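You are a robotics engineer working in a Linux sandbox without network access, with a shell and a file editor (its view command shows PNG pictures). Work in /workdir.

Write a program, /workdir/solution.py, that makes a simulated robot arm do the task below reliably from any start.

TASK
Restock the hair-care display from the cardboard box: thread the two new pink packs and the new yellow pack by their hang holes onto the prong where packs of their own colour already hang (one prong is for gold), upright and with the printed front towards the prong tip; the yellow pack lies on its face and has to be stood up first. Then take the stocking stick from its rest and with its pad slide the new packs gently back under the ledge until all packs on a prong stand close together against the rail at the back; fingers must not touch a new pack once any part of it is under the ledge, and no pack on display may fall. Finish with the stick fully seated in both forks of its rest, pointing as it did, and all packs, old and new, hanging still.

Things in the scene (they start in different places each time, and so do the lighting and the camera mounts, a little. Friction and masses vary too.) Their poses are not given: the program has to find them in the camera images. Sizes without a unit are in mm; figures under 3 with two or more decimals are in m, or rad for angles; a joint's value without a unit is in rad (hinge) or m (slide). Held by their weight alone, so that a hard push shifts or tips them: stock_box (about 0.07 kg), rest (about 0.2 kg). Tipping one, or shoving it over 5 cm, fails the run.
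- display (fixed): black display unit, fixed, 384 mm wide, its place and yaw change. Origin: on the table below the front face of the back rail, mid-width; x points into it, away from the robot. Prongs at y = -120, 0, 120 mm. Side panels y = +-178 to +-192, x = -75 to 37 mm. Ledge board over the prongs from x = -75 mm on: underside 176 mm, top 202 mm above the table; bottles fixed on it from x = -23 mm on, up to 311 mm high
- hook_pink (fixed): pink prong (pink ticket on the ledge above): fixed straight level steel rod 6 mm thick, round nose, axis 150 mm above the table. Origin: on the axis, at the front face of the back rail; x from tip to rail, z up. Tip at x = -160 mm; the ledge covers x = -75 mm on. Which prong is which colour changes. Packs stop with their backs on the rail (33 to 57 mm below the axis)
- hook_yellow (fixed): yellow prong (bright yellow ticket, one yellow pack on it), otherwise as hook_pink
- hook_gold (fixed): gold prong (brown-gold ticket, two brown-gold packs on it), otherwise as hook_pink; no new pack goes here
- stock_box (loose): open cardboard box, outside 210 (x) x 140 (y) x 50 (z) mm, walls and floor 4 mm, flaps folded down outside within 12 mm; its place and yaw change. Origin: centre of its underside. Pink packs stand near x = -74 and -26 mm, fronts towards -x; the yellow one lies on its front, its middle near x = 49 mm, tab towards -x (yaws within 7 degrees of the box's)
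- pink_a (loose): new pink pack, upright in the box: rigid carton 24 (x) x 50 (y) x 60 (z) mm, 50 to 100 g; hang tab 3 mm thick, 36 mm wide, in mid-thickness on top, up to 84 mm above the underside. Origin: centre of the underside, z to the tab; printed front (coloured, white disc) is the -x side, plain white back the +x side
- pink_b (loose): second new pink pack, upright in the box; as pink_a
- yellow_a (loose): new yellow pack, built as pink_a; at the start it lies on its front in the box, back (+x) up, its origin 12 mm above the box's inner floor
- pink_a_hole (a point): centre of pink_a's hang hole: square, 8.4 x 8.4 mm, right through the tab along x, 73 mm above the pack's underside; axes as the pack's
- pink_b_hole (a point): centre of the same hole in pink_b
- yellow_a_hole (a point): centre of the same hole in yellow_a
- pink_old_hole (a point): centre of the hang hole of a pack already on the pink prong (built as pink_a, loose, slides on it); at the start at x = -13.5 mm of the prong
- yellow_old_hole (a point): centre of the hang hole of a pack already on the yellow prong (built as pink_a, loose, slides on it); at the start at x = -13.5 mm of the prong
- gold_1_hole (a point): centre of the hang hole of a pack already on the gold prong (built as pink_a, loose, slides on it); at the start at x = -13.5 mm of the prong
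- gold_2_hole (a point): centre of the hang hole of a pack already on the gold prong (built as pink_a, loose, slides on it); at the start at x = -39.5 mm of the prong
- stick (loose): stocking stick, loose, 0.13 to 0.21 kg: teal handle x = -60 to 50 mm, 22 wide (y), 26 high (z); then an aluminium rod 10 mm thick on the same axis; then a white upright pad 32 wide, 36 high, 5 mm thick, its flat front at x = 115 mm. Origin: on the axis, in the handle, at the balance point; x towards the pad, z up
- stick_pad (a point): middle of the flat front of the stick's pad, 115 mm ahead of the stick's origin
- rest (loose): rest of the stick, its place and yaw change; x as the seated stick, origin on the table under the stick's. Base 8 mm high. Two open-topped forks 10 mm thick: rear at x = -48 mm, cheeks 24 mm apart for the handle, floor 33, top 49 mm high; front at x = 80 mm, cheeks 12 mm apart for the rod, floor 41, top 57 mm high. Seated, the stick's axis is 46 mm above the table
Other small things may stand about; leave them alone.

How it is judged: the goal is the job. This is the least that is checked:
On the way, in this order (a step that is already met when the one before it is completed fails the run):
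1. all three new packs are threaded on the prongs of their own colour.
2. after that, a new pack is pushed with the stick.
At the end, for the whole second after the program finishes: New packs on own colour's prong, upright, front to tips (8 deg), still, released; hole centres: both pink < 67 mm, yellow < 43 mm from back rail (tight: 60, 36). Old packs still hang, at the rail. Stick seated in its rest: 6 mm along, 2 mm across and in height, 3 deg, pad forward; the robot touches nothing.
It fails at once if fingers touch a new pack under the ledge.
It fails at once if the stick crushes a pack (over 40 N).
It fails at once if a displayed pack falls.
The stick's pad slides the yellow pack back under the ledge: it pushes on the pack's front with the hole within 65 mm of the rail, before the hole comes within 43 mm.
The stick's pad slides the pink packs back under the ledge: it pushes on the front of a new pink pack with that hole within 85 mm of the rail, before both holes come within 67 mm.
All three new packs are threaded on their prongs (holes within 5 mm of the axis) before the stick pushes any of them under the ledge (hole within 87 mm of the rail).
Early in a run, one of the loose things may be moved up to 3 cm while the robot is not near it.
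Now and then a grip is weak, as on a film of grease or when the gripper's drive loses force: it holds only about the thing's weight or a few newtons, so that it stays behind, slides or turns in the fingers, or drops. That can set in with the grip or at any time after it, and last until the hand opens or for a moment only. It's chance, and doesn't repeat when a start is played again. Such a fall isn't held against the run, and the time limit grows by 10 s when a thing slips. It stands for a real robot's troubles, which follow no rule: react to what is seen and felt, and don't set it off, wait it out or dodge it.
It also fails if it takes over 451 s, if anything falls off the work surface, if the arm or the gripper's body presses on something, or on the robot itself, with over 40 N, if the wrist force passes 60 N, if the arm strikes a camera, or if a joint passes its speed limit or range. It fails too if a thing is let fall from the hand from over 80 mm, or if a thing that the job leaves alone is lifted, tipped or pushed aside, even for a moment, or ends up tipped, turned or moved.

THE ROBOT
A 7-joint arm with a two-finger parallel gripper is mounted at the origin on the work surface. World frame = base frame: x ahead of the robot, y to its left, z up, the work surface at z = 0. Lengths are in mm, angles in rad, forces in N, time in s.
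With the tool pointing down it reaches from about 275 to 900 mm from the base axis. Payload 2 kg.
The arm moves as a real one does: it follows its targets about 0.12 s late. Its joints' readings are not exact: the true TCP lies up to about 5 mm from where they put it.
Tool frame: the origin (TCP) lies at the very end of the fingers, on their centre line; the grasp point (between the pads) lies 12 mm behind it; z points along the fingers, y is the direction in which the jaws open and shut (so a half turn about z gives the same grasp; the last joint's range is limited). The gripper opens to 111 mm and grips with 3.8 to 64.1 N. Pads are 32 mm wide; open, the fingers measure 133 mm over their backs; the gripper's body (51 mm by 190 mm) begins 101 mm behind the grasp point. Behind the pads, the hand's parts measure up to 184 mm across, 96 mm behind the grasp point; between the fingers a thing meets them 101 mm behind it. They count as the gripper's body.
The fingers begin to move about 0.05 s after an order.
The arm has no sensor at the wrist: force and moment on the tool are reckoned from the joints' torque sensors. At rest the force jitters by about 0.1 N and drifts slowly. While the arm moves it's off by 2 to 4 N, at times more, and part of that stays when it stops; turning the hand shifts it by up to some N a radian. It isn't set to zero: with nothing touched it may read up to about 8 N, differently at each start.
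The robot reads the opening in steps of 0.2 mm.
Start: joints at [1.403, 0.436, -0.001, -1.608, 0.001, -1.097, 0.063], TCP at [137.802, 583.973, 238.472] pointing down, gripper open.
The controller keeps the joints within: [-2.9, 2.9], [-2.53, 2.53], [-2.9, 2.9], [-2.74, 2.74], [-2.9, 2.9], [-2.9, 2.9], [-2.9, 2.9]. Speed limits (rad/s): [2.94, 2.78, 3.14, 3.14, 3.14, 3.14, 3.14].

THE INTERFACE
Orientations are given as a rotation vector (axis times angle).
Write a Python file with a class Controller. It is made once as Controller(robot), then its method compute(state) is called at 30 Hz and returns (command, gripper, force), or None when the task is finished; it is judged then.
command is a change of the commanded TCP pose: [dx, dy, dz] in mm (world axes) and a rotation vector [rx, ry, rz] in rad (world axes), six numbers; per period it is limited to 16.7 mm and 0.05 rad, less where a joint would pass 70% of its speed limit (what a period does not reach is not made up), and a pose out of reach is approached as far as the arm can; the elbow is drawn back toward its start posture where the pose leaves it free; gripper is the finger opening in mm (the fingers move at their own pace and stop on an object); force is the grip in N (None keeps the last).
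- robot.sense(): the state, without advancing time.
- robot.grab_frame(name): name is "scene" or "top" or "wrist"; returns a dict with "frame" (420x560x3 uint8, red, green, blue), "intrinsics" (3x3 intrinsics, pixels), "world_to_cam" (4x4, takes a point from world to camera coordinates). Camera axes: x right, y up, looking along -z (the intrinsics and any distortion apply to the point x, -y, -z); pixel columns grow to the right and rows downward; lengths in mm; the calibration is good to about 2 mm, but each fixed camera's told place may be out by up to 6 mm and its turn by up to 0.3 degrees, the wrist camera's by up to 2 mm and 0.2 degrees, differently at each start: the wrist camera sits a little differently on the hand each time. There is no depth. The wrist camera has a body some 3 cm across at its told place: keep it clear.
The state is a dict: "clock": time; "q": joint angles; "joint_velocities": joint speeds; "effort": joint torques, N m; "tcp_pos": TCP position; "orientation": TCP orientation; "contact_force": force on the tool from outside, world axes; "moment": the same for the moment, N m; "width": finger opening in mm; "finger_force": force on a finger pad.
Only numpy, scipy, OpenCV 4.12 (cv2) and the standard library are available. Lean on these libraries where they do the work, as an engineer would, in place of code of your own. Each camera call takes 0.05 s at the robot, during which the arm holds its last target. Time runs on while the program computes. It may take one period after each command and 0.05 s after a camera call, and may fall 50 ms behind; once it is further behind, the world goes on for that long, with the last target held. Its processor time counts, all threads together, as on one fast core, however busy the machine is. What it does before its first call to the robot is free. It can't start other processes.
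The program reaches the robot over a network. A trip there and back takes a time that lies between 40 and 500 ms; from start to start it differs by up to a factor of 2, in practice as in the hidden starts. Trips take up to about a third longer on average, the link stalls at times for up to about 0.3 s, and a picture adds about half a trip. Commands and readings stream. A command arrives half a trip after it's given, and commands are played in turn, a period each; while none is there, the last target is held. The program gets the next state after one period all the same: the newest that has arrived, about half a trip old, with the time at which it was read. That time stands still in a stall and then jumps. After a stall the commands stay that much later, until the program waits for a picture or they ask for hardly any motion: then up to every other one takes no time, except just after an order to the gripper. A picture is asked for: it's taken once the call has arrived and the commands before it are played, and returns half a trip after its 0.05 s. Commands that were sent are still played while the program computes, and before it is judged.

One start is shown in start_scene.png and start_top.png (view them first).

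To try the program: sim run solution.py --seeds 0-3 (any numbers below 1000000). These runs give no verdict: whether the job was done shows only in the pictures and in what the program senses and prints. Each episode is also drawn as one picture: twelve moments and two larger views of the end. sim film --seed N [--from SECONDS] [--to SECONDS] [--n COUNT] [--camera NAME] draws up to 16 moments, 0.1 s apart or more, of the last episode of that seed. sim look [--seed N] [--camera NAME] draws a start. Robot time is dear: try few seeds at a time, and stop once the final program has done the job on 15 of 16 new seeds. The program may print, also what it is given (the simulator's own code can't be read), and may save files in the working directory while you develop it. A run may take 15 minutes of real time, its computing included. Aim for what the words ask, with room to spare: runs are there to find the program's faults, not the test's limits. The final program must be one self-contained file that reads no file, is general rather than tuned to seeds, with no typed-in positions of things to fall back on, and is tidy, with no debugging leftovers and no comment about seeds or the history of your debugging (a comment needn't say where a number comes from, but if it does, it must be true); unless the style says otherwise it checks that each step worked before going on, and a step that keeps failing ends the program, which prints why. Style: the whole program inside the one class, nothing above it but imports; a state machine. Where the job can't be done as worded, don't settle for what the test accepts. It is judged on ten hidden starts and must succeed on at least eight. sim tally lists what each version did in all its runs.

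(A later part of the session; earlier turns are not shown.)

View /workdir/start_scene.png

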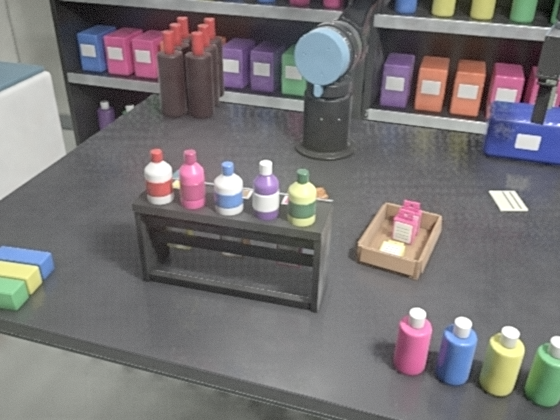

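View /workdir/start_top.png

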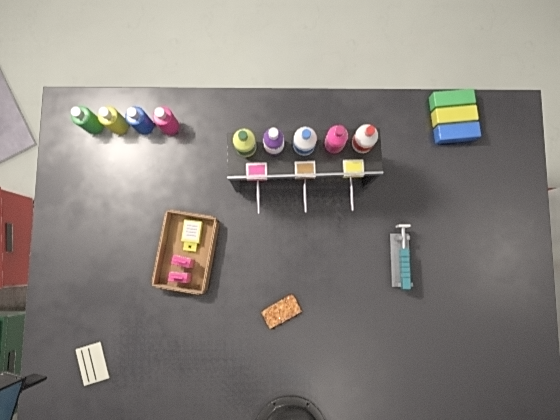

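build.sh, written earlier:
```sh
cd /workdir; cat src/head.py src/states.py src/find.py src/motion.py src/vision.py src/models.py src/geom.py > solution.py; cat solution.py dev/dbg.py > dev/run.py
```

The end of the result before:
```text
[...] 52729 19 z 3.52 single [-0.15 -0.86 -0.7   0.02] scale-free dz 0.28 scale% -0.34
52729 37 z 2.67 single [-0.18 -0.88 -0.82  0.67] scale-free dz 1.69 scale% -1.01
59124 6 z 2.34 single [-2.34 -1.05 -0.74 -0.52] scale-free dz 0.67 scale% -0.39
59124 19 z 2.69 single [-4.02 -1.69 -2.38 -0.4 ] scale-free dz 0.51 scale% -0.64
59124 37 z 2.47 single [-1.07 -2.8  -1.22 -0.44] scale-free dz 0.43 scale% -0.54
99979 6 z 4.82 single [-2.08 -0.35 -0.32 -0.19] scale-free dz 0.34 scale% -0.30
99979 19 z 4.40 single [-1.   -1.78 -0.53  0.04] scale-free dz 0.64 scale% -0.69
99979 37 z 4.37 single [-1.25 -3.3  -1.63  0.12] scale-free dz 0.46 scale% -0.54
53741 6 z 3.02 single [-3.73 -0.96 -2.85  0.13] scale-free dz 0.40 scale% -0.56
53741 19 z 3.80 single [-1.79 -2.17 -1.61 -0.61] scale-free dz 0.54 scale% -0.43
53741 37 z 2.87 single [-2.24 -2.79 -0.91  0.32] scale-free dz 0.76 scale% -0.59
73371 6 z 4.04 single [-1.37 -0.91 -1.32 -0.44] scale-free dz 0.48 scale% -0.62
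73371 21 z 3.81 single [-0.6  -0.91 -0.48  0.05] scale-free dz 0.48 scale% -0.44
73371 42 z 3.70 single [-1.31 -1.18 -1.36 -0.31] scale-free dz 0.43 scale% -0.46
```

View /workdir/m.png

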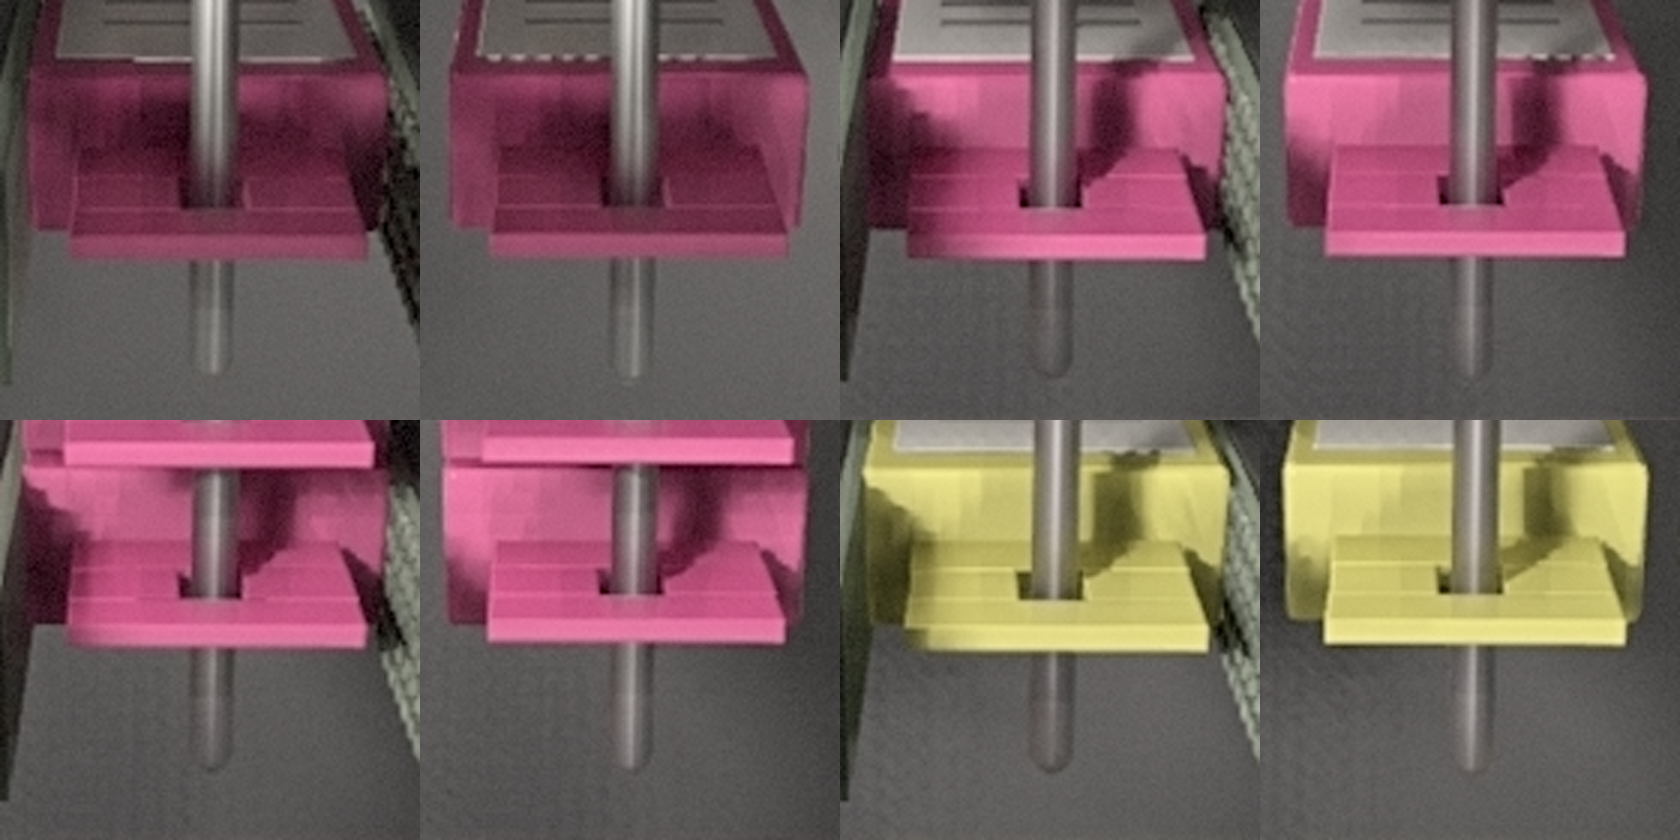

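```bash
cd /workdir; python3 - <<'E'
import sys;sys.path.insert(0,'dev')
from ed import *
sub('src/models.py',("rounding=[0.8]","rounding=[1.1]"),("upright(12.3, 21.2, 3.8, 54.2)","upright(12.3, 21.05, 4, 54)"),("(-1.5, 1.5, -18, 18, 60, 84)","(-1.45, 1.45, -17.9, 17.9, 60, 83.9)"))
between('src/motion.py','    def _reachable','    def _obstacles','''    def _follow(self, waypoints, start=None, joints=None):
        """The joints after these moves as the arm's controller would make them; None near a limit."""
        if start is None:
            start, joints = self.command, np.array(self.state["q"])
        allowed, stride = np.maximum(self.JOINT_RANGE, np.abs(joints) + 0.03), 3
        for before, goal in zip([start, *waypoints], waypoints):
            for pose in [*self._path(before, goal)[::stride], goal, goal]:
                place, turn, jacobian = self._kinematics(joints)
                error = np.r_[(pose[:3, 3] - place) / 1000, cv2.Rodrigues(pose[:3, :3] @ turn.T)[0].ravel()]
                inverse = jacobian.T @ np.linalg.inv(jacobian @ jacobian.T + 1e-4 * np.eye(6))
                pull = stride * self.POSTURE_PULL * (self.start_joints - joints)
                step = pull + inverse @ (error - jacobian @ pull)
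                joints = joints + step
                stretched = joints[3] > -0.4
                if stretched or (np.abs(joints) > allowed).any() or np.abs(step).max() > self.JOINT_STEP * stride:
                    return None
        return joints

''')
sub('src/head.py',("JOINT_SPEED = 1.6","JOINT_STEP = 0.055"),("        self.prong_of = {}","        self.stick_zone = None      # block around stick and rest until they have been seen from close by\n        self.prong_of = {}"),
("^-- stand_up / set_down --'","^-- reposition / set_down / let_go / search"),
("        self.drop_off = None ","        self.lost_at = None         # where the hand was when it last held it\n        self.drop_off = None "),
("        step = next(","        if self.held and self._holding():\n            self.lost_at = np.array(state[\"tcp_pos\"]) * (1, 1, 0) + (0, 0, 30)\n        step = next("))
sub('src/motion.py',("way if way and self._reachable(way) else None","way if way and self._follow(way) is not None else None"),
("[table_and_base, self.clutter,","[table_and_base, self.clutter, self.stick_zone[:int(self.rest is None)],"),
("self._gap(tool @ hand, obstacles) < 1:","self._gap(tool @ hand, obstacles) < 3:"),("if gap > 1 and","if gap > 3 and"))
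between('src/motion.py','    def _grasps','    def _grasp_at','''    def _grasps(self, model, pose, options, obstacles):
        """Of options (cost, grasp, width) those that work, best first.

        Yields the grasp, its width, the approach pose and the joints on coming back to that pose.
        """
        clear = []
        for cost, grasp, width in options:
            outside, gap = self._exit(model, pose, grasp, width, obstacles)
            if outside is not None:
                clear.append((cost + 3 * max(0, 9 - gap), grasp, width, outside))
        for _, grasp, width, outside in sorted(clear, key=lambda item: item[0]):
            way = self._route(self.command, outside, self._hand(width + 22), obstacles)
            joints = self._follow([*way, pose @ grasp, outside]) if way else None
            if joints is not None:
                yield grasp, width, outside, joints

''')
between('src/motion.py','    def _standing_places',None,'''    def _places(self, pose, upright, obstacles):
        """Free places for a pack, the nearest and best turned first: upright with its front to the
        robot, or on the face it lies on with its tab to the robot, ready to be stood up."""
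        spots = [self._apply(self.display, (x, y, 0)) for x in (-235, -285, -345) for y in (-130, -65, 0, 65, 130)]
        if upright and sum(map(len, self.loose.values())) >= len(self.to_hang) - 1:
            spots += [self._apply(self.box, (x, 0, 0)) for x in (-30, 10, 50)]
        lowest = np.abs(pose[2, :2]).argmax()
        side = np.sign(pose[2, lowest])
        lying = self._pose(z=12, pitch=-90 * side) if lowest == 0 else self._pose(z=25, yaw=-90 * side, roll=90 * side)
        lying = self._shifted(lying, (30, 0, 0))
        room = self._blocks((-24, 24, -48, 48, 5, 130) if upright else (-24, 24, -48, 48, 0, 84))
        if not upright and lowest == 1:
            room = self._blocks((-36, 36, -25, 25, 0, 84))
        places = []
        for spot, turn in itertools.product(spots, (0, -20, 20, -50, 50, -85, 85, -120, 120)[:9 if upright else 3]):
            bearing = np.degrees(np.arctan2(spot[1], spot[0]))
            place = self._pose(*spot[:2], self._floor(spot), bearing * (0.5 if upright else 1) + turn)
            if not upright:
                place = self._shifted(place @ lying, (0, 0, 0))
            if self._gap(place @ room, obstacles[1:]) > 5 and (upright or np.hypot(*spot[:2]) > 470):
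                places.append((abs(turn) + np.linalg.norm((place - pose)[:2, 3]) / 5, place))
        return [place for _, place in sorted(places, key=lambda item: item[0])]

    def _can_put(self, place, grasp, width, obstacles):
        """Whether a pack held in this grasp can be put at a place and let go."""
        tool, hand = place @ grasp, self._hand(width + 22)
        wrist = self._apply(tool, -self.LINKS[5]) - (0, 0, self.LINKS[0, 2])
        return (tool[2, 2] < -0.45 and 270 < np.linalg.norm(wrist) < 900 and self._gap(tool @ hand, obstacles) > 7
                and self._clearance(tool, self._shifted(tool, (0, 0, 75)), hand, obstacles) > 7)

    def _plan_pack_grasp(self, pose):
        """A grasp to thread the pack with, else one to stand it up with, else one to move it into the open.

        Returns the grasp, its width, the approach pose and the place to put the pack (or None).
        """
        obstacles = self._obstacles()
        ready = [(tilt + (x + 4) / 2, self._grasp_at(x, 0, 42, 0, tilt), 50)
                 for tilt in (0, 10, 20) for x in (-4, 0, 4)]
        for grasp, width, outside, _ in self._grasps(self.pack_model, pose, ready, obstacles):
            return grasp, width, outside, None

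        for upright, tilts in ((True, (0, 25, 40, 50, 58)), (False, (60, 75, 90, 110, 130))):
            options = []
            for (yaw, width), tilt, sign, shift in itertools.product(
                    ((0, 50), (180, 50), (90, 24), (270, 24)), tilts, (1, -1), (0, 6, 12)):
                grasp = self._grasp_at(*-sign * shift * self._pose(yaw=yaw)[:2, 0], 40 if upright else 32, yaw, sign * tilt)
                lean = np.degrees(np.arccos(np.clip(-(pose @ grasp)[2, 2], -1, 1)))
                options.append((shift + (upright * tilt ** 2 + 1.4 * lean ** 2) / 50 + (width < 50) * 10, grasp, width))
            places = self._places(pose, upright, obstacles)
            grasps = self._grasps(self.pack_model, pose, options, obstacles)
            for grasp, width, outside, joints in itertools.islice(grasps, 5):
                load = np.concatenate([self._hand(width), np.linalg.inv(grasp) @ self.pack_model["bulk"]])
                free = (place for place in places if self._can_put(place, grasp, width, obstacles))
                for place in itertools.islice(free, 12):
                    above = self._shifted(place @ grasp, (0, 0, 60))
                    way = self._route(outside, above, load, obstacles)
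                    next_look = self._down(*place[:2, 3], 150, np.degrees(np.arctan2(place[1, 3], place[0, 3])))
                    after = self._follow([*way, place @ grasp, above, next_look], outside, joints) if way else None
                    if after is not None and after[5] < 0:      # and the wrist has not flipped over
                        return grasp, width, outside, place
        raise self.Trouble("the pack lies where it cannot be grasped", "find_pack")
''')
sub('src/motion.py',('''        lying = self._shifted(lying, (30, 0, 0))
        room = self._blocks((-24, 24, -48, 48, 5, 130) if upright else (-24, 24, -48, 48, 0, 84))
        if not upright and lowest == 1:
            room = self._blocks((-36, 36, -25, 25, 0, 84))
''','''        attitude = np.eye(4) if upright else self._shifted(lying, (30, 0, 0))
        room = self._blocks((-22, 22, -48, 48, 0, 130) if upright else (-56, 36, -48, 48, 0, 60))
'''),('''            if not upright:
                place = self._shifted(place @ lying, (0, 0, 0))
''',''),("np.linalg.norm((place - pose)[:2, 3]) / 5, place))","np.linalg.norm((place - pose)[:2, 3]) / 5, place @ attitude))"))
sub('src/states.py',('"stand_up"','"reposition"'),('''_state_stand_up(self):
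        """Turn the held pack upright and put it down, so that it can be grasped from above."""''','''_state_reposition(self):
        """Stand the held pack up, or lay it where it can be stood up, and let go to grasp it anew."""'''),
('''        _, self.stick = self._slide(self.stick_model, guesses, [top], "teal", 24, 1.0)[0]
''','''        _, self.stick = self._slide(self.stick_model, guesses, [top], "teal", 24, 1.0)[0]
        self.stick_zone = self.stick @ self._blocks((-72, 127, -36, 36, -self.SEAT_HEIGHT, 26))
'''),
("        places = self._standing_places(here[:3, 3])\n","        places = self._places(here, True, obstacles)\n"),
('''        if here[2, 2] > 0.9:
            places.insert(0, self._pose(*here[:2, 3], self._floor(here[:3, 3]), self._yaw(here)))
''','''        below = self._pose(*here[:2, 3], self._floor(here[:3, 3]), self._yaw(here))
        if here[2, 2] > 0.9 and self._gap(below @ self.pack_model["bulk"], obstacles) > 6:
            places.insert(0, below)
'''),
('''            if (above[2, 2] < -0.4 and self._can_stand(place, grasp, self.held["width"], obstacles)
                    and self._way_to(above)):''','''            if self._can_put(place, grasp, self.held["width"], obstacles) and self._way_to(above):'''),
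('''        for grasp, width, outside in self._grasps(self.stick_model, pose, options, obstacles):
            way = self._route(self.command, outside, self._hand(width + 22), obstacles)
            if way and self._reachable([*way, pose @ grasp]):
                break
        else:
            raise self.Trouble("the stick lies where it cannot be grasped", "find_stick")
''','''        plan = next(self._grasps(self.stick_model, pose, options, obstacles), None)
        if plan is None:
            raise self.Trouble("the stick lies where it cannot be grasped", "find_stick")
        grasp, width, outside, _ = plan
'''),
("        yield from self._move(self._shifted(self.command, (0, 0, -0.8)))\n",""),
("support + match < 0.9","support + match < 1.2"),
('fell out of the fingers", "search")','fell out of the fingers", "dropped")'),
('not hanging on the prong", "search")','not hanging on the prong", "dropped")'),
('''    def _state_search(self):''','''    def _state_dropped(self):
        """Look for the fallen thing below where it left the fingers."""
        self.held = None
        self.leads[self.to_hang[0] if self.to_hang else "teal"] = [self.lost_at]
        yield np.zeros(6)
        return "find_pack" if self.to_hang else "find_stick"

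    def _state_search(self):'''),
("        self.held, self.opening = None, self.WIDE_OPEN\n        lost_near = self.command[:3, 3]\n","        self.opening, lost_near = self.WIDE_OPEN, self.command[:3, 3]\n"),
('''        colour, width = self.held["colour"], self.held["width"]
        room, obstacles''','''        if not self._holding():
            return "dropped"
        colour, width = self.held["colour"], self.held["width"]
        room, obstacles'''),
('''        if self._holding():
            yield from self._feel(np.array([0, 0, -110.0]), 15, 5)
''','''        if not self._holding():
            return "dropped"
        yield from self._feel(np.array([0, 0, -110.0]), 15, 5)
'''),
)
sub('src/find.py',("[(flat, floor, 0.25)] + [(leaning, floor, 10)] * bool(np.linalg.norm(seed - near) < 80)","""[(flat, floor, 0.25)]
            if np.linalg.norm(seed - near) < 80:
                stages += [(leaning, floor, 10), (flat, floor + self.PACK_THICKNESS, 3)]"""))
sub('dev/dbg.py',("""            pickle.dump(dict(log=s.log,pics=s.pics,fits=s.fits,mount=s.mount,display=s.display),open(f'/workdir/log/{tag}.pkl','wb'))
""",""),("""+'\\n')
        return r""","""+'\\n')
            for p in s.pics: p['f']=dict(p['f'],frame=cv2.imencode('.png',p['f']['frame'],[cv2.IMWRITE_PNG_COMPRESSION,1])[1] if p['f']['frame'].ndim==3 else p['f']['frame'])
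            pickle.dump(dict(log=s.log,pics=s.pics,fits=s.fits,mount=s.mount,display=s.display),open(f'/workdir/log/{tag}.pkl','wb'))
        return r"""))
sub('dev/show.py',("p=L['pics'][i];return","p=L['pics'][i]\n            if p['f']['frame'].ndim<3: p['f']['frame']=cv2.imdecode(p['f']['frame'],1)\n            return"))
E
sh build.sh; python3 dev/t10.py 52729 59124 99979 53741 73371
cat > dev/t11.py <<'E'
from show import *
import collections
rng=np.random.default_rng(int(sys.argv[1]));res=collections.Counter();T=[]
for trial in range(int(sys.argv[2])):
    c=Controller(None);c.mount=pickle.load(open('log/62134.pkl','rb'))['mount'] if trial==0 else mount;mount=c.mount
    c.display=c._pose(rng.uniform(720,750),rng.uniform(-30,35),0,rng.uniform(-5,5));c.box=c._pose(rng.uniform(490,525),rng.uniform(285,340),0,rng.uniform(-12,12))
    c.stick=c._pose(rng.uniform(435,490),rng.uniform(-315,-265),46,rng.uniform(-12,12));c.stick_zone=c.stick@c._blocks((-72,127,-36,36,-46,26))
    c.clutter=c._blocks((275,385,-25,85,0,40));c.start_joints=np.array([1.403,.436,0,-1.608,0,-1.097,.063])
    c.command=c._down(137.8,584,238.5,76.7);c.state={'q':c.start_joints}
    inbox=rng.random()<.25
    c.to_hang=['yellow'] if inbox or rng.random()<.4 else ['pink','pink','yellow']
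    c.near_prong={'pink':c.display};c.prong_of={'pink':rng.choice([-120,0,120])}
    if len(c.to_hang)==1: c.hung['pink']=[c._hanging('pink',-111),c._hanging('pink',-135)]
    att=[(0,0),(-90,0),(90,0),(0,90),(0,-90)][rng.integers(5)]
    while 1:
        xy=c._apply(c.box,(rng.uniform(-70,70),rng.uniform(-40,40),0)) if inbox else c._apply(c.display,(rng.uniform(-290,-110),rng.uniform(-190,220),0))
        P=c._resting(c.pack_model,[att],xy,c._floor(xy),5)[rng.integers(72)]
        if c._gap(P@c.pack_model['bulk'],c._obstacles())>0: break
    P0=P;steps=0;out='ok'
    while 1:
        b=np.degrees(np.arctan2(P[1,3],P[0,3]));look=c._down(*P[:2,3],215,b)
        q=c._follow([c._down(480,150,220,10),look],c._down(137.8,584,238.5,76.7),c.start_joints);c.state={'q':q};c.command=look
        t=time.time()
        try: g,w,o,pl=c._plan_pack_grasp(P)
        except c.Trouble: out='fail';T.append(time.time()-t);break
        T.append(time.time()-t)
        if pl is None: break
        P=pl;steps+=1
        if steps>3: out='loop';break
    res['box' if inbox else 'table',out,steps]+=1
    if out!='ok': print(out,steps,att,'box' if inbox else 'table',c._apply(np.linalg.inv(c.box if inbox else c.display)@P0,c.pack_model['middle']),'tab',P0[:3,2],'x',P0[:3,0])
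print(sorted(res.items()),np.percentile(T,[50,90,100]))
E
for i in 1 2 3; do python3 dev/t11.py $i 40 > log/o$i & done; wait; cat log/o[123]
```

```text
52729 6 z 3.56 single [-1.41  1.69  0.45  0.57] scale-free dz 0.24 scale% 0.13
52729 19 z 3.52 single [0.83 0.62 0.3  0.77] scale-free dz 0.41 scale% -0.00
52729 37 z 2.67 single [0.6  0.1  0.07 1.4 ] scale-free dz 1.80 scale% -0.72
59124 6 z 2.34 single [-1.44 -0.4   0.27 -0.18] scale-free dz 0.48 scale% 0.01
59124 19 z 2.69 single [-3.13 -0.95 -1.44  0.14] scale-free dz 0.66 scale% -0.41
59124 37 z 2.47 single [-0.24 -1.97 -0.66 -0.09] scale-free dz 0.58 scale% -0.30
99979 6 z 4.82 single [-1.3   0.55  0.56  0.4 ] scale-free dz 0.35 scale% 0.08
99979 19 z 4.40 single [-0.12 -1.03  0.52  0.88] scale-free dz 0.69 scale% -0.37
99979 37 z 4.37 single [ 0.05 -2.36 -0.55  1.04] scale-free dz 0.48 scale% -0.13
53741 6 z 3.02 single [-2.86 -0.   -2.37  0.76] scale-free dz 0.61 scale% -0.30
53741 19 z 3.80 single [-0.73 -1.19 -0.52  0.08] scale-free dz 0.67 scale% -0.10
53741 37 z 2.87 single [-1.32 -2.01 -0.16  0.74] scale-free dz 0.65 scale% -0.26
73371 6 z 4.04 single [-0.58  0.28 -0.59  0.03] scale-free dz 0.63 scale% -0.29
73371 21 z 3.81 single [0.44 0.04 0.57 0.69] scale-free dz 0.79 scale% -0.20
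73371 42 z 3.70 single [-0.41 -0.34 -0.59  0.12] scale-free dz 0.70 scale% -0.25
fail 0 (90, 0) box [ -3.93 -18.08  16.  ] tab [ 0.71 -0.71  0.  ] x [ 0. -0. -1.]
fail 0 (90, 0) box [55.26 -6.18 16.  ] tab [-0.91 -0.42  0.  ] x [-0. -0. -1.]
fail 0 (0, 90) table [-144.15  -49.86   25.  ] tab [-0.71  0.71  0.  ] x [-0.71 -0.71  0.  ]
fail 0 (0, -90) table [-115.1   127.61   25.  ] tab [ 0.42 -0.91  0.  ] x [-0.91 -0.42  0.  ]
fail 0 (90, 0) box [ 39.91 -16.4   16.  ] tab [ 0.77 -0.64  0.  ] x [ 0. -0. -1.]
fail 0 (90, 0) table [-166.66 -125.9    12.  ] tab [0. 1. 0.] x [ 0.  0. -1.]
fail 0 (0, 90) box [ 46.38 -25.77  29.  ] tab [-0.94 -0.34  0.  ] x [ 0.34 -0.94  0.  ]
fail 0 (-90, 0) table [-210.9    69.26   12.  ] tab [ 0.91 -0.42  0.  ] x [-0.  0.  1.]
loop 4 (90, 0) table [-234.03   28.12   12.  ] tab [0.57 0.82 0.  ] x [-0.  0. -1.]
fail 0 (0, -90) table [-157.99  -22.75   25.  ] tab [0.71 0.71 0.  ] x [ 0.71 -0.71  0.  ]
fail 0 (0, -90) table [-148.08   15.79   25.  ] tab [ 0.42 -0.91  0.  ] x [-0.91 -0.42  0.  ]
fail 0 (0, -90) table [-122.56  -94.55   25.  ] tab [-0. -1.  0.] x [-1.  0.  0.]
fail 0 (0, -90) table [-128.95  -78.52   25.  ] tab [-0.64 -0.77  0.  ] x [-0.77  0.64  0.  ]
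[(('box', 'fail', 0), 4), (('box', 'ok', 1), 6), (('box', 'ok', 2), 1), (('table', 'fail', 0), 8), (('table', 'loop', 4), 1), (('table', 'ok', 0), 4), (('table', 'ok', 1), 9), (('table', 'ok', 2), 7)] [0.1  0.28 4.11]
fail 0 (-90, 0) table [-165.12 -146.05   12.  ] tab [ 0.97 -0.26  0.  ] x [-0.  0.  1.]
fail 0 (90, 0) table [-126.77   85.07   12.  ] tab [1. 0. 0.] x [ 0.  0. -1.]
fail 0 (0, 90) table [-122.12  -45.15   25.  ] tab [-0.97 -0.26  0.  ] x [ 0.26 -0.97 -0.  ]
fail 0 (0, -90) table [-176.17    9.7    25.  ] tab [ 0.26 -0.97  0.  ] x [-0.97 -0.26 -0.  ]
fail 0 (90, 0) box [49.07 21.5  16.  ] tab [-1.   -0.09  0.  ] x [-0. -0. -1.]
fail 0 (-90, 0) table [-145.05  206.11   12.  ] tab [-0.26 -0.97  0.  ] x [0. 0. 1.]
loop 4 (90, 0) box [-9.77 -6.54 16.  ] tab [ 0.77 -0.64  0.  ] x [ 0. -0. -1.]
fail 0 (90, 0) box [55.44 22.13 16.  ] tab [-0.42 -0.91  0.  ] x [-0. -0. -1.]
fail 0 (0, -90) table [-154.73  102.38   25.  ] tab [-0.71  0.71  0.  ] x [0.71 0.71 0.  ]
[(('box', 'fail', 0), 2), (('box', 'loop', 4), 1), (('box', 'ok', 0), 1), (('box', 'ok', 1), 6), (('box', 'ok', 2), 1), (('box', 'ok', 3), 1), (('table', 'fail', 0), 6), (('table', 'ok', 0), 4), (('table', 'ok', 1), 5), (('table', 'ok', 2), 12), (('table', 'ok', 3), 1)] [0.13 0.94 3.66]
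fail 0 (0, -90) table [-177.74   58.82   25.  ] tab [-0. -1.  0.] x [-1.  0.  0.]
fail 0 (-90, 0) table [-116.26  100.34   12.  ] tab [-0.57  0.82  0.  ] x [-0. -0.  1.]
fail 0 (0, -90) table [-110.04 -131.11   25.  ] tab [ 0.71 -0.71  0.  ] x [-0.71 -0.71  0.  ]
fail 0 (0, 90) table [-169.56  -23.82   25.  ] tab [ 1.   -0.09  0.  ] x [0.09 1.   0.  ]
fail 0 (90, 0) table [-116.33 -189.53   12.  ] tab [-0.57  0.82  0.  ] x [ 0.  0. -1.]
fail 0 (90, 0) table [-161.63  112.62   12.  ] tab [-0.09  1.    0.  ] x [ 0.  0. -1.]
fail 0 (0, -90) table [-126.06   14.51   25.  ] tab [-0.5  -0.87  0.  ] x [-0.87  0.5   0.  ]
loop 4 (90, 0) box [-16.31   0.79  16.  ] tab [0.82 0.57 0.  ] x [ 0.  0. -1.]
fail 0 (0, -90) table [-111.16 -185.69   25.  ] tab [-0.91  0.42  0.  ] x [0.42 0.91 0.  ]
fail 0 (0, -90) box [-63.6   35.06  29.  ] tab [-0. -1.  0.] x [-1.  0.  0.]
loop 4 (90, 0) box [-38.86  12.07  16.  ] tab [0.5  0.87 0.  ] x [ 0.  0. -1.]
fail 0 (0, 90) table [-205.48  -78.36   25.  ] tab [0.57 0.82 0.  ] x [-0.82  0.57  0.  ]
fail 0 (0, 90) box [-27.72 -30.49  29.  ] tab [-0.98 -0.17  0.  ] x [ 0.17 -0.98  0.  ]
fail 0 (0, 0) table [-113.97   24.14   30.  ] tab [0. 0. 1.] x [-1.   -0.09  0.  ]
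fail 0 (90, 0) table [-221.65 -173.46   12.  ] tab [0.97 0.26 0.  ] x [ 0.  0. -1.]
fail 0 (0, 0) box [ 40.48 -36.33  34.  ] tab [0. 0. 1.] x [ 0.64 -0.77  0.  ]
fail 0 (-90, 0) table [-163.89  -74.8    12.  ] tab [ 0.87 -0.5   0.  ] x [-0.  0.  1.]
fail 0 (0, 0) box [ -2.72 -39.68  34.  ] tab [0. 0. 1.] x [-0.57  0.82  0.  ]
loop 4 (90, 0) box [34.6   2.39 16.  ] tab [ 0.77 -0.64  0.  ] x [ 0. -0. -1.]
[(('box', 'fail', 0), 4), (('box', 'loop', 4), 3), (('box', 'ok', 1), 4), (('table', 'fail', 0), 12), (('table', 'ok', 0), 4), (('table', 'ok', 1), 9), (('table', 'ok', 2), 4)] [0.11 0.63 2.62]
```

```bash
cd /workdir && cat build.sh && wc -l src/*.py solution.py && cat src/head.py src/states.py
```

```bash
cd /workdir && cat src/motion.py
```

```bash
cd /workdir && cat src/find.py src/models.py src/geom.py
```

```bash
cd /workdir && cat src/vision.py; cat dev/t11.py dev/dbg.py dev/f1.py; sim tally
```

```text
cd /workdir; cat src/head.py src/states.py src/find.py src/motion.py src/vision.py src/models.py src/geom.py > solution.py; cat solution.py dev/dbg.py > dev/run.py
   138 src/find.py
    65 src/geom.py
   114 src/head.py
    11 src/head0.py
    93 src/models.py
   302 src/motion.py
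   465 src/states.py
   223 src/vision.py
  1400 solution.py
  2811 total
import collections
import itertools

import cv2
import numpy as np
from scipy.optimize import least_squares
from scipy.spatial.transform import Rotation


class Controller:
    """Restocks the display: hangs three packs on their prongs and pushes them home with the stick.

    A state machine. Each state is a generator that yields one motion command per period and
    returns the name of the next state:

        survey -> find_pack -> grasp_pack -> carry -> thread -> (next pack) ...
                     ^-- reposition / set_down / let_go / search
        ... -> find_stick -> grasp_stick -> push -> seat -> check_seat -> inspect -> done

    The top camera only says where to look. Everything that needs precision is measured with the
    wrist camera close to where it is needed, so that the errors of the arm's joints cancel.
    Lengths are in mm, angles in degrees (joints in rad), forces in N.
    """

    RATE = 30
    MAX_RETRIES = 4
    MAX_VISITS = 12
    LAST_REPEAT = 345           # s; later there is no time to fetch the stick once more

    # The display and the packs.
    PRONGS = (-120, 0, 120)
    TIP = -160
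    PRONG_HEIGHT = 150
    HOLE = (0, 0, 73)
    PACK_THICKNESS = 24
    HANG_AT = -135              # x of the hole when a pack is let go: on the prong, well before the ledge
    SEAT_HEIGHT = 46
    PAD = (115, 0, 0)
    PUSH_HEIGHT = 120
    # Colours: middle hue, spread of hue, and the saturation from which they count.
    COLOURS = {"pink": (326, 24, 0.14), "yellow": (59, 18, 0.14), "teal": (183, 13, 0.09),
               "warm": (20, 80, 0.14)}

    PACK_GRIP = 10          # light grips: a thing that is blocked gives way before the force is harmful
    STICK_GRIP = 11
    WIDE_OPEN = 111

    # The arm, identified from its joint and TCP readings: joint axes, the link after each joint,
    # and how strongly its controller draws each joint back to the start posture per period.
    AXES = np.array([(0, 0, 1), (0, 1, 0), (0, 0, 1), (0, -1, 0), (0, 0, 1), (0, -1, 0), (0, 0, 1)], float)
    LINKS = np.array([(0, 90, 307.6), (0, 0, 528.2), (0, -78, 0), (0, 0, 422.2), (0, -50, 0),
                      (0, 0, 355.3), (0, 0, 0)])
    POSTURE_PULL = np.array([0, 0.01, 0.04, 0.03, 0.033, 0.025, 0])
    JOINT_RANGE = np.array([2.75, 2.3, 2.75, 2.66, 2.75, 2.3, 2.8])     # short of the real limits
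    JOINT_STEP = 0.055

    class Trouble(Exception):
        """A step did not work; carries the reason and the state to go on with."""

    def __init__(self, robot):
        self.robot = robot
        self._build_models()
        self.program = self._run()
        self.opening, self.force = self.WIDE_OPEN, self.PACK_GRIP
        self.state = None
        self.history = collections.deque(maxlen=8)
        self.command = self.home = self.start_joints = self.mount = None
        self.looks = 0              # pictures over which the commanded pose has been averaged
        self.jaw_centre = 0.0       # y in the tool frame at which the camera sees a held thing

        self.display = self.box = self.rest = self.stick = None     # poses
        self.clutter = np.zeros((0, 4, 4))
        self.stick_zone = None      # block around stick and rest until they have been seen from close by
        self.prong_of = {}          # colour -> y of its prong in the display
        self.near_prong = {}        # colour -> the display's pose as measured at that prong
        self.to_hang = ["pink", "pink", "yellow"]
        self.to_push = ["pink", "yellow"]
        self.loose = {"pink": [], "yellow": []}
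        self.hung = {"pink": [], "yellow": []}
        self.leads = {}             # colour -> places worth a look
        self.target = None          # pose of the pack to be grasped
        self.views = []             # the pictures it was found in
        self.held = None            # model, colour, width and pose in the tool frame of the thing held
        self.lost_at = None         # where the hand was when it last held it
        self.drop_off = None        # where a pack that must be regrasped is to be put

    def compute(self, state):
        self.state = state
        self.history.append(state)
        if self.held and self._holding():
            self.lost_at = np.array(state["tcp_pos"]) * (1, 1, 0) + (0, 0, 30)
        step = next(self.program, None)
        return None if step is None else (list(step), self.opening, self.force)

    def _run(self):
        visits, retries = collections.Counter(), collections.Counter()
        name = "survey"
        while name != "done":
            attempt = name, len(self.to_hang)
            visits[attempt] += 1
            if visits[attempt] > self.MAX_VISITS:
                print(f"Giving up: step '{name}' keeps coming round without progress.")
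                return
            try:
                name = yield from getattr(self, "_state_" + name)()
            except self.Trouble as trouble:
                reason, fallback = trouble.args
                retries[attempt] += 1
                print(f"{self.state['clock']:.0f} s, {name}: {reason}")
                if retries[attempt] > self.MAX_RETRIES or fallback == "stop":
                    print(f"Giving up at step '{name}': {reason}.")
                    return
                name = fallback or name
        print(f"{self.state['clock']:.0f} s: the display is restocked and the stick is in its rest.")

    # ------------------------------------------------------------------ states: looking around

    def _state_survey(self):
        """From the top camera: roughly where the display, the box, the packs and the stick are."""
        self.command = self.home = self._measured()
        self.start_joints = np.array(self.state["q"])
        self.mount = np.linalg.inv(self.robot.grab_frame("wrist")["world_to_cam"] @ self.home)
        top = self._view(self.robot.grab_frame("top"))
        yield np.zeros(6)

        lines = cv2.morphologyEx(top["image"].min(2), cv2.MORPH_TOPHAT, np.ones((7, 7), np.uint8))
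        top["tints"]["bright"] = np.clip(lines / 50, 0, 1)
        pose = self._pose(*self._lift(top, [(280, 210)], 0)[0])
        for turns, reach in ((range(-30, 31, 3), 420), (np.arange(-3, 3.1, 0.75), 24)):
            guesses = [pose @ self._pose(yaw=turn) for turn in turns]
            score, pose = self._slide(self.outline_model, guesses, [top], "bright", reach, 1.0)[0]
        if score < 0.25:
            raise self.Trouble("the display is not in the top picture", None)
        self.display = pose

        top = self._without_display(top)
        warm = [point for point in self._blobs(top, "warm", 40, 1200) if self._in_work_area(point)]
        self._note_leads(top)
        if not (warm and all(self.leads.values())):
            raise self.Trouble("box, packs or stick are not in the top picture", None)
        self.box = self._pose(*warm[0][:2])
        if self._track_box([top], 30, range(-60, 61, 3), 1.0) < 0.3:
            raise self.Trouble("the box is not in the top picture", None)
        guesses = [self._pose(*self.leads["teal"][0][:2], self.SEAT_HEIGHT, yaw) for yaw in range(-88, 90, 4)]
        _, self.stick = self._slide(self.stick_model, guesses, [top], "teal", 24, 1.0)[0]
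        self.stick_zone = self.stick @ self._blocks((-72, 127, -36, 36, -self.SEAT_HEIGHT, 26))
        self._blank(top, [self.box @ self._blocks((-125, 125, -90, 90, 0, 85))[0]])
        self.clutter = self._blocks(*[(x - 55, x + 55, y - 55, y + 55, 0, 40)
                                      for x, y, _ in self._blobs(top, "warm", 10, 120)])
        return "measure_display"

    def _note_leads(self, top):
        for colour in ("pink", "yellow", "teal"):
            self.leads[colour] = [point for point in self._blobs(top, colour, 35, 35) if self._in_work_area(point)]

    def _state_measure_display(self):
        """From above with the wrist camera: the display's pose and the colour of each prong."""
        views = []
        for y in (60, -60):
            goal = self.display @ self._down(-145, y, 205, 0)
            yield from self._travel(goal)
            views.append((yield from self._look()))
        guesses = [self.display @ self._pose(yaw=turn) for turn in (-2, 0, 2)]
        _, pose = self._slide(self.display_model, guesses, views, "warm", 30, 0.4)[0]
        pose, support = self._fit(self.display_model, pose, views, (8, 8, 5, 0.2, 0.2, 3), "warm", (12, 8, 5, 3, 2))
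        if support < 0.5:
            raise self.Trouble("the display's edges do not fit", None)
        self.display = pose
        for colour in self.to_push:
            shares = []
            for y in self.PRONGS:
                view = views[0] if y >= 0 else views[1]
                pixel = self._project(view, self._apply(pose, (-56, y, 200)))
                shares.append(cv2.getRectSubPix(self._tint(view, colour), (30, 20), tuple(pixel)).mean())
            if np.sum(np.array(shares) > 0.5) != 1:
                raise self.Trouble(f"there is not exactly one {colour} ticket", None)
            self.prong_of[colour] = self.PRONGS[np.argmax(shares)]
        return "find_pack"

    def _state_dropped(self):
        """Look for the fallen thing below where it left the fingers."""
        self.held = None
        self.leads[self.to_hang[0] if self.to_hang else "teal"] = [self.lost_at]
        yield np.zeros(6)
        return "find_pack" if self.to_hang else "find_stick"

    def _state_search(self):
        """Something is lost: get the arm out of the top camera's way and look for it."""
        self.opening, lost_near = self.WIDE_OPEN, self.command[:3, 3]
        yield from self._travel(self.home)
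        yield from self._settle()
        self._note_leads(self._without_display(self._view(self.robot.grab_frame("top"))))
        colour = self.to_hang[0] if self.to_hang else "teal"
        self.leads[colour].sort(key=lambda point: np.linalg.norm(point - lost_near))
        for y in (self.prong_of.get(colour), 0):    # the top camera cannot see below the packs that hang
            self.leads[colour].append(self._apply(self.display, (-110, y or 0, 20)))
        return "find_pack" if self.to_hang else "find_stick"

    # ------------------------------------------------------------------ states: the packs

    def _state_find_pack(self):
        colour = self.to_hang[0]
        if not self.leads[colour]:
            raise self.Trouble(f"no {colour} pack where it was expected", "search")
        lead = self.leads[colour][0]
        bearing = np.degrees(np.arctan2(lead[1], lead[0]))
        views = yield from self._look_at(lead, self._yaw(self.box) if self._floor(lead) else bearing, 290, 75)
        found = self._find_packs(views, colour, lead, 0.55) if views else []
        if not found:
            self.leads[colour].pop(0)
            return "find_pack"
        if np.linalg.norm(lead - self.box[:3, 3]) < 150:
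            self._track_box(views, 44, (-8, -4, 0, 4, 8), 0.25)
        for other in set(self.to_hang):
            seen = found if other == colour else self._find_packs(views, other, lead, 0.7)
            kept = [pose for pose in self.loose[other] if np.linalg.norm(pose[:3, 3] - lead) > 160]
            self.loose[other] = (seen + kept if seen else self.loose[other])[:self.to_hang.count(other)]
            if other != colour and seen:
                self.leads[other] = [self._apply(pose, self.pack_model["middle"]) for pose in self.loose[other]]
        nearest = min(range(len(found)), key=lambda i: (np.linalg.norm(found[i][:3, 3] - lead) > 110,
                                                        np.hypot(*found[i][:2, 3])))
        self.target, self.views = self.loose[colour].pop(nearest), views
        self.leads[colour] = [self._apply(pose, self.pack_model["middle"])
                              for pose in (self.target, *self.loose[colour])]
        return "grasp_pack"

    def _take(self, model, colour, pose, grasp, width, outside, force, retry):
        """Approach a thing, measure it again from close by, close the fingers on it and lift it."""
        self.opening = width + 22
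        yield from self._travel(outside)
        view = yield from self._look()
        close, support = self._fit(model, pose, [view], (5, 5, 1.5, 0.2, 0.2, 3), colour, (12, 8, 5, 3, 2))
        match = self._match(model, close, [view], colour)
        if support + match < 1.2:
            raise self.Trouble("it is no longer where it was seen", retry)
        turned = close @ self._pose(yaw=180)
        if model is self.pack_model and self._match(model, turned, [view], colour) > match:
            self.target, self.views = turned, [view]
            raise self.Trouble("the pack faces the other way", "grasp_pack")
        way_out = outside[:3, 3] - (pose @ grasp)[:3, 3]
        grasp = grasp @ self._pose(y=-self.jaw_centre)
        yield from self._move(self._shifted(close @ grasp, way_out * 0.6), 150)
        yield from self._move(close @ grasp, 110)
        views = [view, (yield from self._look())]
        views += [other for other in self.views if self._difference(other["tool"], view["tool"])[1] < 15]
        close, _ = self._fit(model, close, views, (3, 3, 3, 0.25, 0.25, 2), None, (4, 3, 2))
        yield from self._jaws(width - 8, force)
        self.held = {"model": model, "colour": colour, "width": width,
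                     "pose": np.linalg.inv(views[1]["tool"]) @ close}
        if self._holding():
            view = self._from_hand((yield from self._look()))
            self.held["pose"], _ = self._fit(model, self.held["pose"], [view], (0.4, 2, 0.2, 0.5, 0.2, 1.5),
                                             colour, (8, 5, 3, 2))
            self.jaw_centre = np.clip(self._apply(self.held["pose"], model["middle"])[1], -3, 3)
            yield from self._move(self._shifted(self.command, way_out), 130)
            view = yield from self._look()
        if not self._holding():
            self.held = None
            yield from self._jaws(width + 22)
            yield from self._move(outside, 130)
            raise self.Trouble("the fingers did not keep hold of it", retry)
        return view

    def _state_grasp_pack(self):
        grasp, width, outside, self.drop_off = self._plan_pack_grasp(self.target)
        view = yield from self._take(self.pack_model, self.to_hang[0], self.target, grasp, width, outside,
                                     self.PACK_GRIP, "find_pack")
        self._check_pack(view, 2 if self.drop_off is None else 5)
        return "carry" if self.drop_off is None else "reposition"

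    def _check_pack(self, view, tolerance):
        """Raise unless the pack still sits in the fingers as it did."""
< truncated lines 284-318 >
...lg.inv(self.held["pose"]), self._obstacles()
        here = self.command @ self.held["pose"]
        places = self._places(here, True, obstacles)
        below = self._pose(*here[:2, 3], self._floor(here[:3, 3]), self._yaw(here))
        if here[2, 2] > 0.9 and self._gap(below @ self.pack_model["bulk"], obstacles) > 6:
            places.insert(0, below)
        for place in places:
            above = self._shifted(place @ grasp, (0, 0, 60))
            if self._can_put(place, grasp, self.held["width"], obstacles) and self._way_to(above):
                yield from self._travel(above)
                yield from self._put(place, 12)
                return "find_pack"
        return "let_go"

    def _state_let_go(self):
        """However the thing hangs in the fingers, lower it on to free table and open them."""
        if not self._holding():
            return "dropped"
        colour, width = self.held["colour"], self.held["width"]
        room, obstacles = self._blocks((-90, 110, -60, 60, -100, 0)), self._obstacles()[1:]
        spots = [self.display @ self._down(x, y, 12, 0) for x in (-260, -300, -230) for y in (0, 60, -60, 120, -120)]
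        spot = max(spots, key=lambda spot: min(self._gap(spot @ room, obstacles), 5)
                   - np.linalg.norm((spot - self.command)[:2, 3]) / 200)
        yield from self._travel(self._shifted(spot, (0, 0, 110)))
        yield from self._settle()
        if not self._holding():
            return "dropped"
        yield from self._feel(np.array([0, 0, -110.0]), 15, 5)
        self.held = None
        yield from self._jaws(width + 30)
        yield from self._move(self._shifted(spot, (0, 0, 150)), 130)
        self.leads[colour].insert(0, spot[:3, 3] + (0, 0, 15))
        return "find_stick" if colour == "teal" else "find_pack"

    def _tool_for_hole(self, x):
        """The tool pose that has the held pack upright with its hole on its prong's axis at x."""
        colour = self.held["colour"]
        pack = self.near_prong.get(colour, self.display) @ self._pose(
            x, self.prong_of[colour], self.PRONG_HEIGHT - self.HOLE[2])
        return pack @ np.linalg.inv(self.held["pose"])

    def _measure_prong(self, views, leeway):
        colour = self.held["colour"]
        model = self.prong_models[self.prong_of[colour]]
        screens = np.concatenate([self._hung_blocks(), *[view["tool"] @ self.held["pose"]
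                                  @ self.pack_model["solids"] for view in views[-1:]]])
        return self._fit(model, self.near_prong.get(colour, self.display), views, leeway, None,
                         (7, 4, 3, 2), screens)

    def _state_carry(self):
        """Bring the pack before its prong and measure the prong from both sides."""
        colour = self.held["colour"]
        views = []
        for side in (0,) if self.hung[colour] else (40, -40, 0):
            goal = self._shifted(self._tool_for_hole(self.TIP - 32), side * self.display[:3, 1])
            yield from self._move(goal) if views else self._travel(goal)
            views.append((yield from self._look()))
            self._check_pack(views[-1], 2)
        if not self.hung[colour]:
            pose, support = self._measure_prong(views, (0.01, 3, 3, 0.01, 0.01, 0.3))
            if support < 0.4:
                raise self.Trouble("the prong's edges do not fit", None)
            self.near_prong[colour] = pose
        return "thread"

    def _hole_on_prong(self, pack, colour):
        """The place of a pack's hole: along its prong, and its distance from the axis."""
        x, y, z = self._apply(np.linalg.inv(self.near_prong[colour]) @ pack, self.HOLE)
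        return x, np.hypot(y - self.prong_of[colour], z - self.PRONG_HEIGHT)

    def _hanging(self, colour, x):
        """Pose of a pack that hangs on the prong of a colour with its hole at x."""
        return self.near_prong[colour] @ self._pose(x, self.prong_of[colour], self.PRONG_HEIGHT - 1.2 - self.HOLE[2])

    def _shove(self, colour, x):
        """Note that a pack with its hole at x has pushed the one before it along."""
        self.hung[colour] = [self._hanging(colour, max(self._hole_on_prong(pose, colour)[0], x + self.PACK_THICKNESS))
                             for pose in self.hung[colour]]

    def _state_thread(self):
        """Slide the hole over the tip, making sure it is on before going further."""
        colour = self.held["colour"]
        axis = self.near_prong[colour][:3, 0]
        yield from self._move(self._tool_for_hole(self.TIP - 8), 100)
        yield from self._pause(1.0)
        self._check_pack((yield from self._look()), 1.5)
        depth = self.TIP - 8
        final = self.HANG_AT
        for goal in (self.TIP + 10, final, final):
            if goal - depth < 4:
                break
            blocked = yield from self._feel((goal - depth) * axis, 12, 5)
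            view = yield from self._look()
            if not self._holding():
                return "release"
            self._shove(colour, self._hole_on_prong(view["tool"] @ self.held["pose"], colour)[0])
            pose = self._in_hand(view)
            if pose is None and not blocked:
                depth = goal
                continue
            slip = self._slip(pose, self.HOLE)
            if pose is not None and slip > 1.5:
                self.held["pose"] = pose
            depth, off_axis = self._hole_on_prong(view["tool"] @ self.held["pose"], colour)
            if depth < self.TIP + 4 or off_axis > 6:
                yield from self._move(self._shifted(self.command, -32 * axis), 60)
                if not self.hung[colour]:
                    del self.near_prong[colour]
                raise self.Trouble("the tip missed the hole", "set_down" if slip > 1.5 else "carry")
            if slip > 1.5:
                final = min(final, depth + 16)
        return "release"

    def _state_release(self):
        """Let the pack hang, rise, and see that it does."""
        colour = self.held["colour"]
        depth, _ = self._hole_on_prong(self.command @ self.held["pose"], colour)
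        self.held = None
        yield from self._jaws(72)
        yield from self._move(self._shifted(self.command, (0, 0, 62) - 12 * self.display[:3, 0]), 130)
        view = yield from self._look()
        self._blank(view, self._hung_blocks())
        guesses = [self._hanging(colour, x) for x in np.arange(self.TIP + 2, depth + 7, 2.0)]
        guess = max(guesses, key=lambda pose: self._match(self.pack_model, pose, [view], colour))
        pose, _ = self._fit(self.pack_model, guess, [view], (3, 2, 1, 1, 1, 4), colour, (6, 3, 2), self._hung_blocks())
        depth, off_axis = self._hole_on_prong(pose, colour)
        if self._match(self.pack_model, pose, [view], colour) < 0.45 or off_axis > 8 or depth < self.TIP:
            raise self.Trouble("the pack is not hanging on the prong", "dropped")
        self.hung[colour].append(self._hanging(colour, depth))
        self.to_hang.pop(0)
        self.leads[colour] = [self._apply(pose, self.pack_model["middle"]) for pose in self.loose[colour]]
        print(f"{self.state['clock']:.0f} s: a {colour} pack hangs {-depth:.0f} mm from the rail")
        return "find_pack" if self.to_hang else "find_stick"

    # ------------------------------------------------------------------ states: the stick

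    def _sight_stick(self):
        """Look at the stick, and at the rest if the stick is on it."""
        while self.leads["teal"]:
            lead = self.leads["teal"][0]
            yaw = self._yaw(self.stick if self.rest is None else self.rest)
            self.views = yield from self._look_at(lead + 20 * self._pose(yaw=yaw)[:3, 0], yaw, 320)
            pose = self._find_stick(self.views) if self.views else None
            if pose is not None:
                self.stick, self.leads["teal"] = pose, [pose[:3, 3]]
                guess = pose @ self._pose(z=-self.SEAT_HEIGHT) if self.rest is None else self.rest
                if np.linalg.norm(guess[:2, 3] - pose[:2, 3]) < 60:
                    self._track_rest(self.views, pose @ self.stick_model["bulk"], guess)
                return
            self.leads["teal"].pop(0)
        raise self.Trouble("the stick is not where it was expected", "search")

    def _state_find_stick(self):
        yield from self._sight_stick()
        return "grasp_stick"

    def _state_grasp_stick(self):
        pose, self.stick = self.stick, None
        obstacles = self._obstacles()
        options = [(abs(tilt - 10) + abs(x - 3) + 2 * z, self._grasp_at(x, 0, z, 0, tilt), 22)
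                   for tilt in (10, 0, 25, 40) for x in (3, -20, 25, -40) for z in (2, 6, 12)]
        plan = next(self._grasps(self.stick_model, pose, options, obstacles), None)
        if plan is None:
            raise self.Trouble("the stick lies where it cannot be grasped", "find_stick")
        grasp, width, outside, _ = plan
        balanced = abs(grasp[0, 3]) < 12 and grasp[2, 2] < -0.95
        view = yield from self._take(self.stick_model, "teal", pose, grasp, width, outside,
                                     self.STICK_GRIP * (1 if balanced else 2), "find_stick")
        self._check_stick(view)
        return "push" if self.to_push and balanced else "seat"

    def _check_stick(self, view):
        """Follow small shifts of the stick in the fingers; raise on large ones."""
        if not self._holding():
            raise self.Trouble("the stick fell out of the fingers", "dropped")
        pose = self._in_hand(view)
        slip = self._slip(pose, (0, 0, 0))
        if pose is not None and slip > 1.5:
            self.held["pose"] = pose
        if slip > 4:
            usable = pose is not None and abs(pose[2, 0]) < 0.65
            raise self.Trouble("the stick slipped in the fingers", "seat" if usable else "let_go")

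    def _state_push(self):
        """Slide the packs of one prong back until they are felt to stand against the rail."""
        colour = self.to_push[0]
        display, y = self.near_prong[colour], self.prong_of[colour]
        tight = -self.PACK_THICKNESS * (len(self.hung[colour]) + 1)

        def tool_for_pad(x):
            return display @ self._pose(x - self.PAD[0], y, self.PUSH_HEIGHT) @ np.linalg.inv(self.held["pose"])

        yield from self._travel(tool_for_pad(self.TIP - 20))
        self._check_stick((yield from self._look()))
        yield from self._move(tool_for_pad(self.TIP - 10))
        yield from self._settle()
        blocked = yield from self._feel((tight - 5 - self.TIP + 10) * display[:3, 0], 25, 8)
        if not blocked:
            yield from self._feel(8 * display[:3, 0], 1.5, 3)
        end = self._measured()
        yield from self._move(self._shifted(self.command, -8 * display[:3, 0]), 20)
        yield from self._move(tool_for_pad(self.TIP - 20), 150)
        self._check_stick((yield from self._look()))
        reached = self._apply(np.linalg.inv(display) @ end @ self.held["pose"], self.PAD)[0]
        if reached < tight - 4:
            raise self.Trouble(f"the {colour} packs stopped {tight - reached:.0f} mm short", None)
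        self.hung[colour] = [self._hanging(colour, tight + self.PACK_THICKNESS * (i + 0.5))
                             for i in range(len(self.hung[colour]))]
        self.to_push.pop(0)
        return "push" if self.to_push else "seat"

    def _state_seat(self):
        """Measure the rest from both sides of the held stick and lower the stick into the forks."""
        def tool_for(y, height):
            return self.rest @ self._pose(0, y, self.SEAT_HEIGHT + height) @ np.linalg.inv(self.held["pose"])

        views = []
        for side in (42, -42):
            yield from self._move(tool_for(side, 40)) if views else self._travel(tool_for(side, 40))
            view = yield from self._look()
            self._check_stick(view)
            view["hand"] = np.concatenate([view["hand"], view["tool"] @ self.held["pose"] @ self.stick_model["bulk"]])
            views.append(view)
        self._track_rest(views, (), self.rest)
        yield from self._move(tool_for(0, 32))
        yield from self._move(tool_for(0, 20), 100)
        yield from self._pause(1.0)
        self._check_stick((yield from self._look()))
        yield from self._feel((tool_for(0, 3) - self.command)[:3, 3], 12, 5)
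        height = (self._measured() - tool_for(0, 0))[2, 3]
        if height > 6:
            yield from self._move(tool_for(0, 40), 100)
            raise self.Trouble("the stick came down on a fork", None)
        yield from self._feel(np.array([0, 0, 0.6 - max(height, 1)]), 1.5, 3)
        self.held = None
        yield from self._jaws(44)
        yield from self._move(self._shifted(self.command, (0, 0, 70)), 130)
        self.stick = self.rest @ self._pose(z=self.SEAT_HEIGHT)
        self.leads["teal"] = [self.stick[:3, 3]]
        return "check_seat"

    def _state_check_seat(self):
        yield from self._sight_stick()
        offset = np.linalg.inv(self.rest @ self._pose(z=self.SEAT_HEIGHT)) @ self.stick
        if (np.abs(offset[:3, 3]) > (4, 2, 4)).any() or self._difference(offset, np.eye(4))[1] > 3:
            raise self.Trouble("the stick is not fully seated", "grasp_stick")
        return "grasp_stick" if self.to_push else "inspect"

    def _state_inspect(self):
        """Look under the ledge: the front pack of each stack must hang where a tight stack ends."""
        x, y, z = self._apply(self.display, (-215, 0, 235))
        yaw = np.degrees(np.arctan2(y, x)) + 4      # in the plane of the arm, whose links are offset
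        yield from self._travel(self._down(x, y, z, yaw))
        yield from self._move(self._down(x, y, z, yaw, 40))
        views = [(yield from self._look())]
        display, _ = self._fit(self.display_model, self.display, views, (3, 3, 3, 0.2, 0.2, 0.3), None, (7, 4, 3, 2))
        ledge = display @ self._blocks((-77, 37, -192, 192, 176, 203))
        for colour in self.hung:
            tight = self.PACK_THICKNESS * (len(self.hung[colour]) + 0.5)
            guesses = [display @ np.linalg.inv(self.near_prong[colour]) @ self._hanging(colour, -tight - out)
                       for out in (0, 6, 14, 26)]
            pose, support = max((self._fit(self.pack_model, guess, views, (6, 2, 0.3, 2, 1, 5), colour,
                                           (8, 5, 3, 2), ledge) for guess in guesses), key=lambda fit: fit[1])
            distance = -self._apply(np.linalg.inv(display) @ pose, self.HOLE)[0]
            print(f"{self.state['clock']:.0f} s: the front {colour} pack hangs {distance:.0f} mm from the rail")
            if support < 0.4 or distance > tight + 4.5:
                self.to_push.append(colour)
        yield from self._move(self._down(x, y, z, yaw))
        yield from self._settle()
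        if self.to_push:
            raise self.Trouble("packs are not tight against the rail",
                               "find_stick" if self.state["clock"] < self.LAST_REPEAT else "stop")
        return "done"
```

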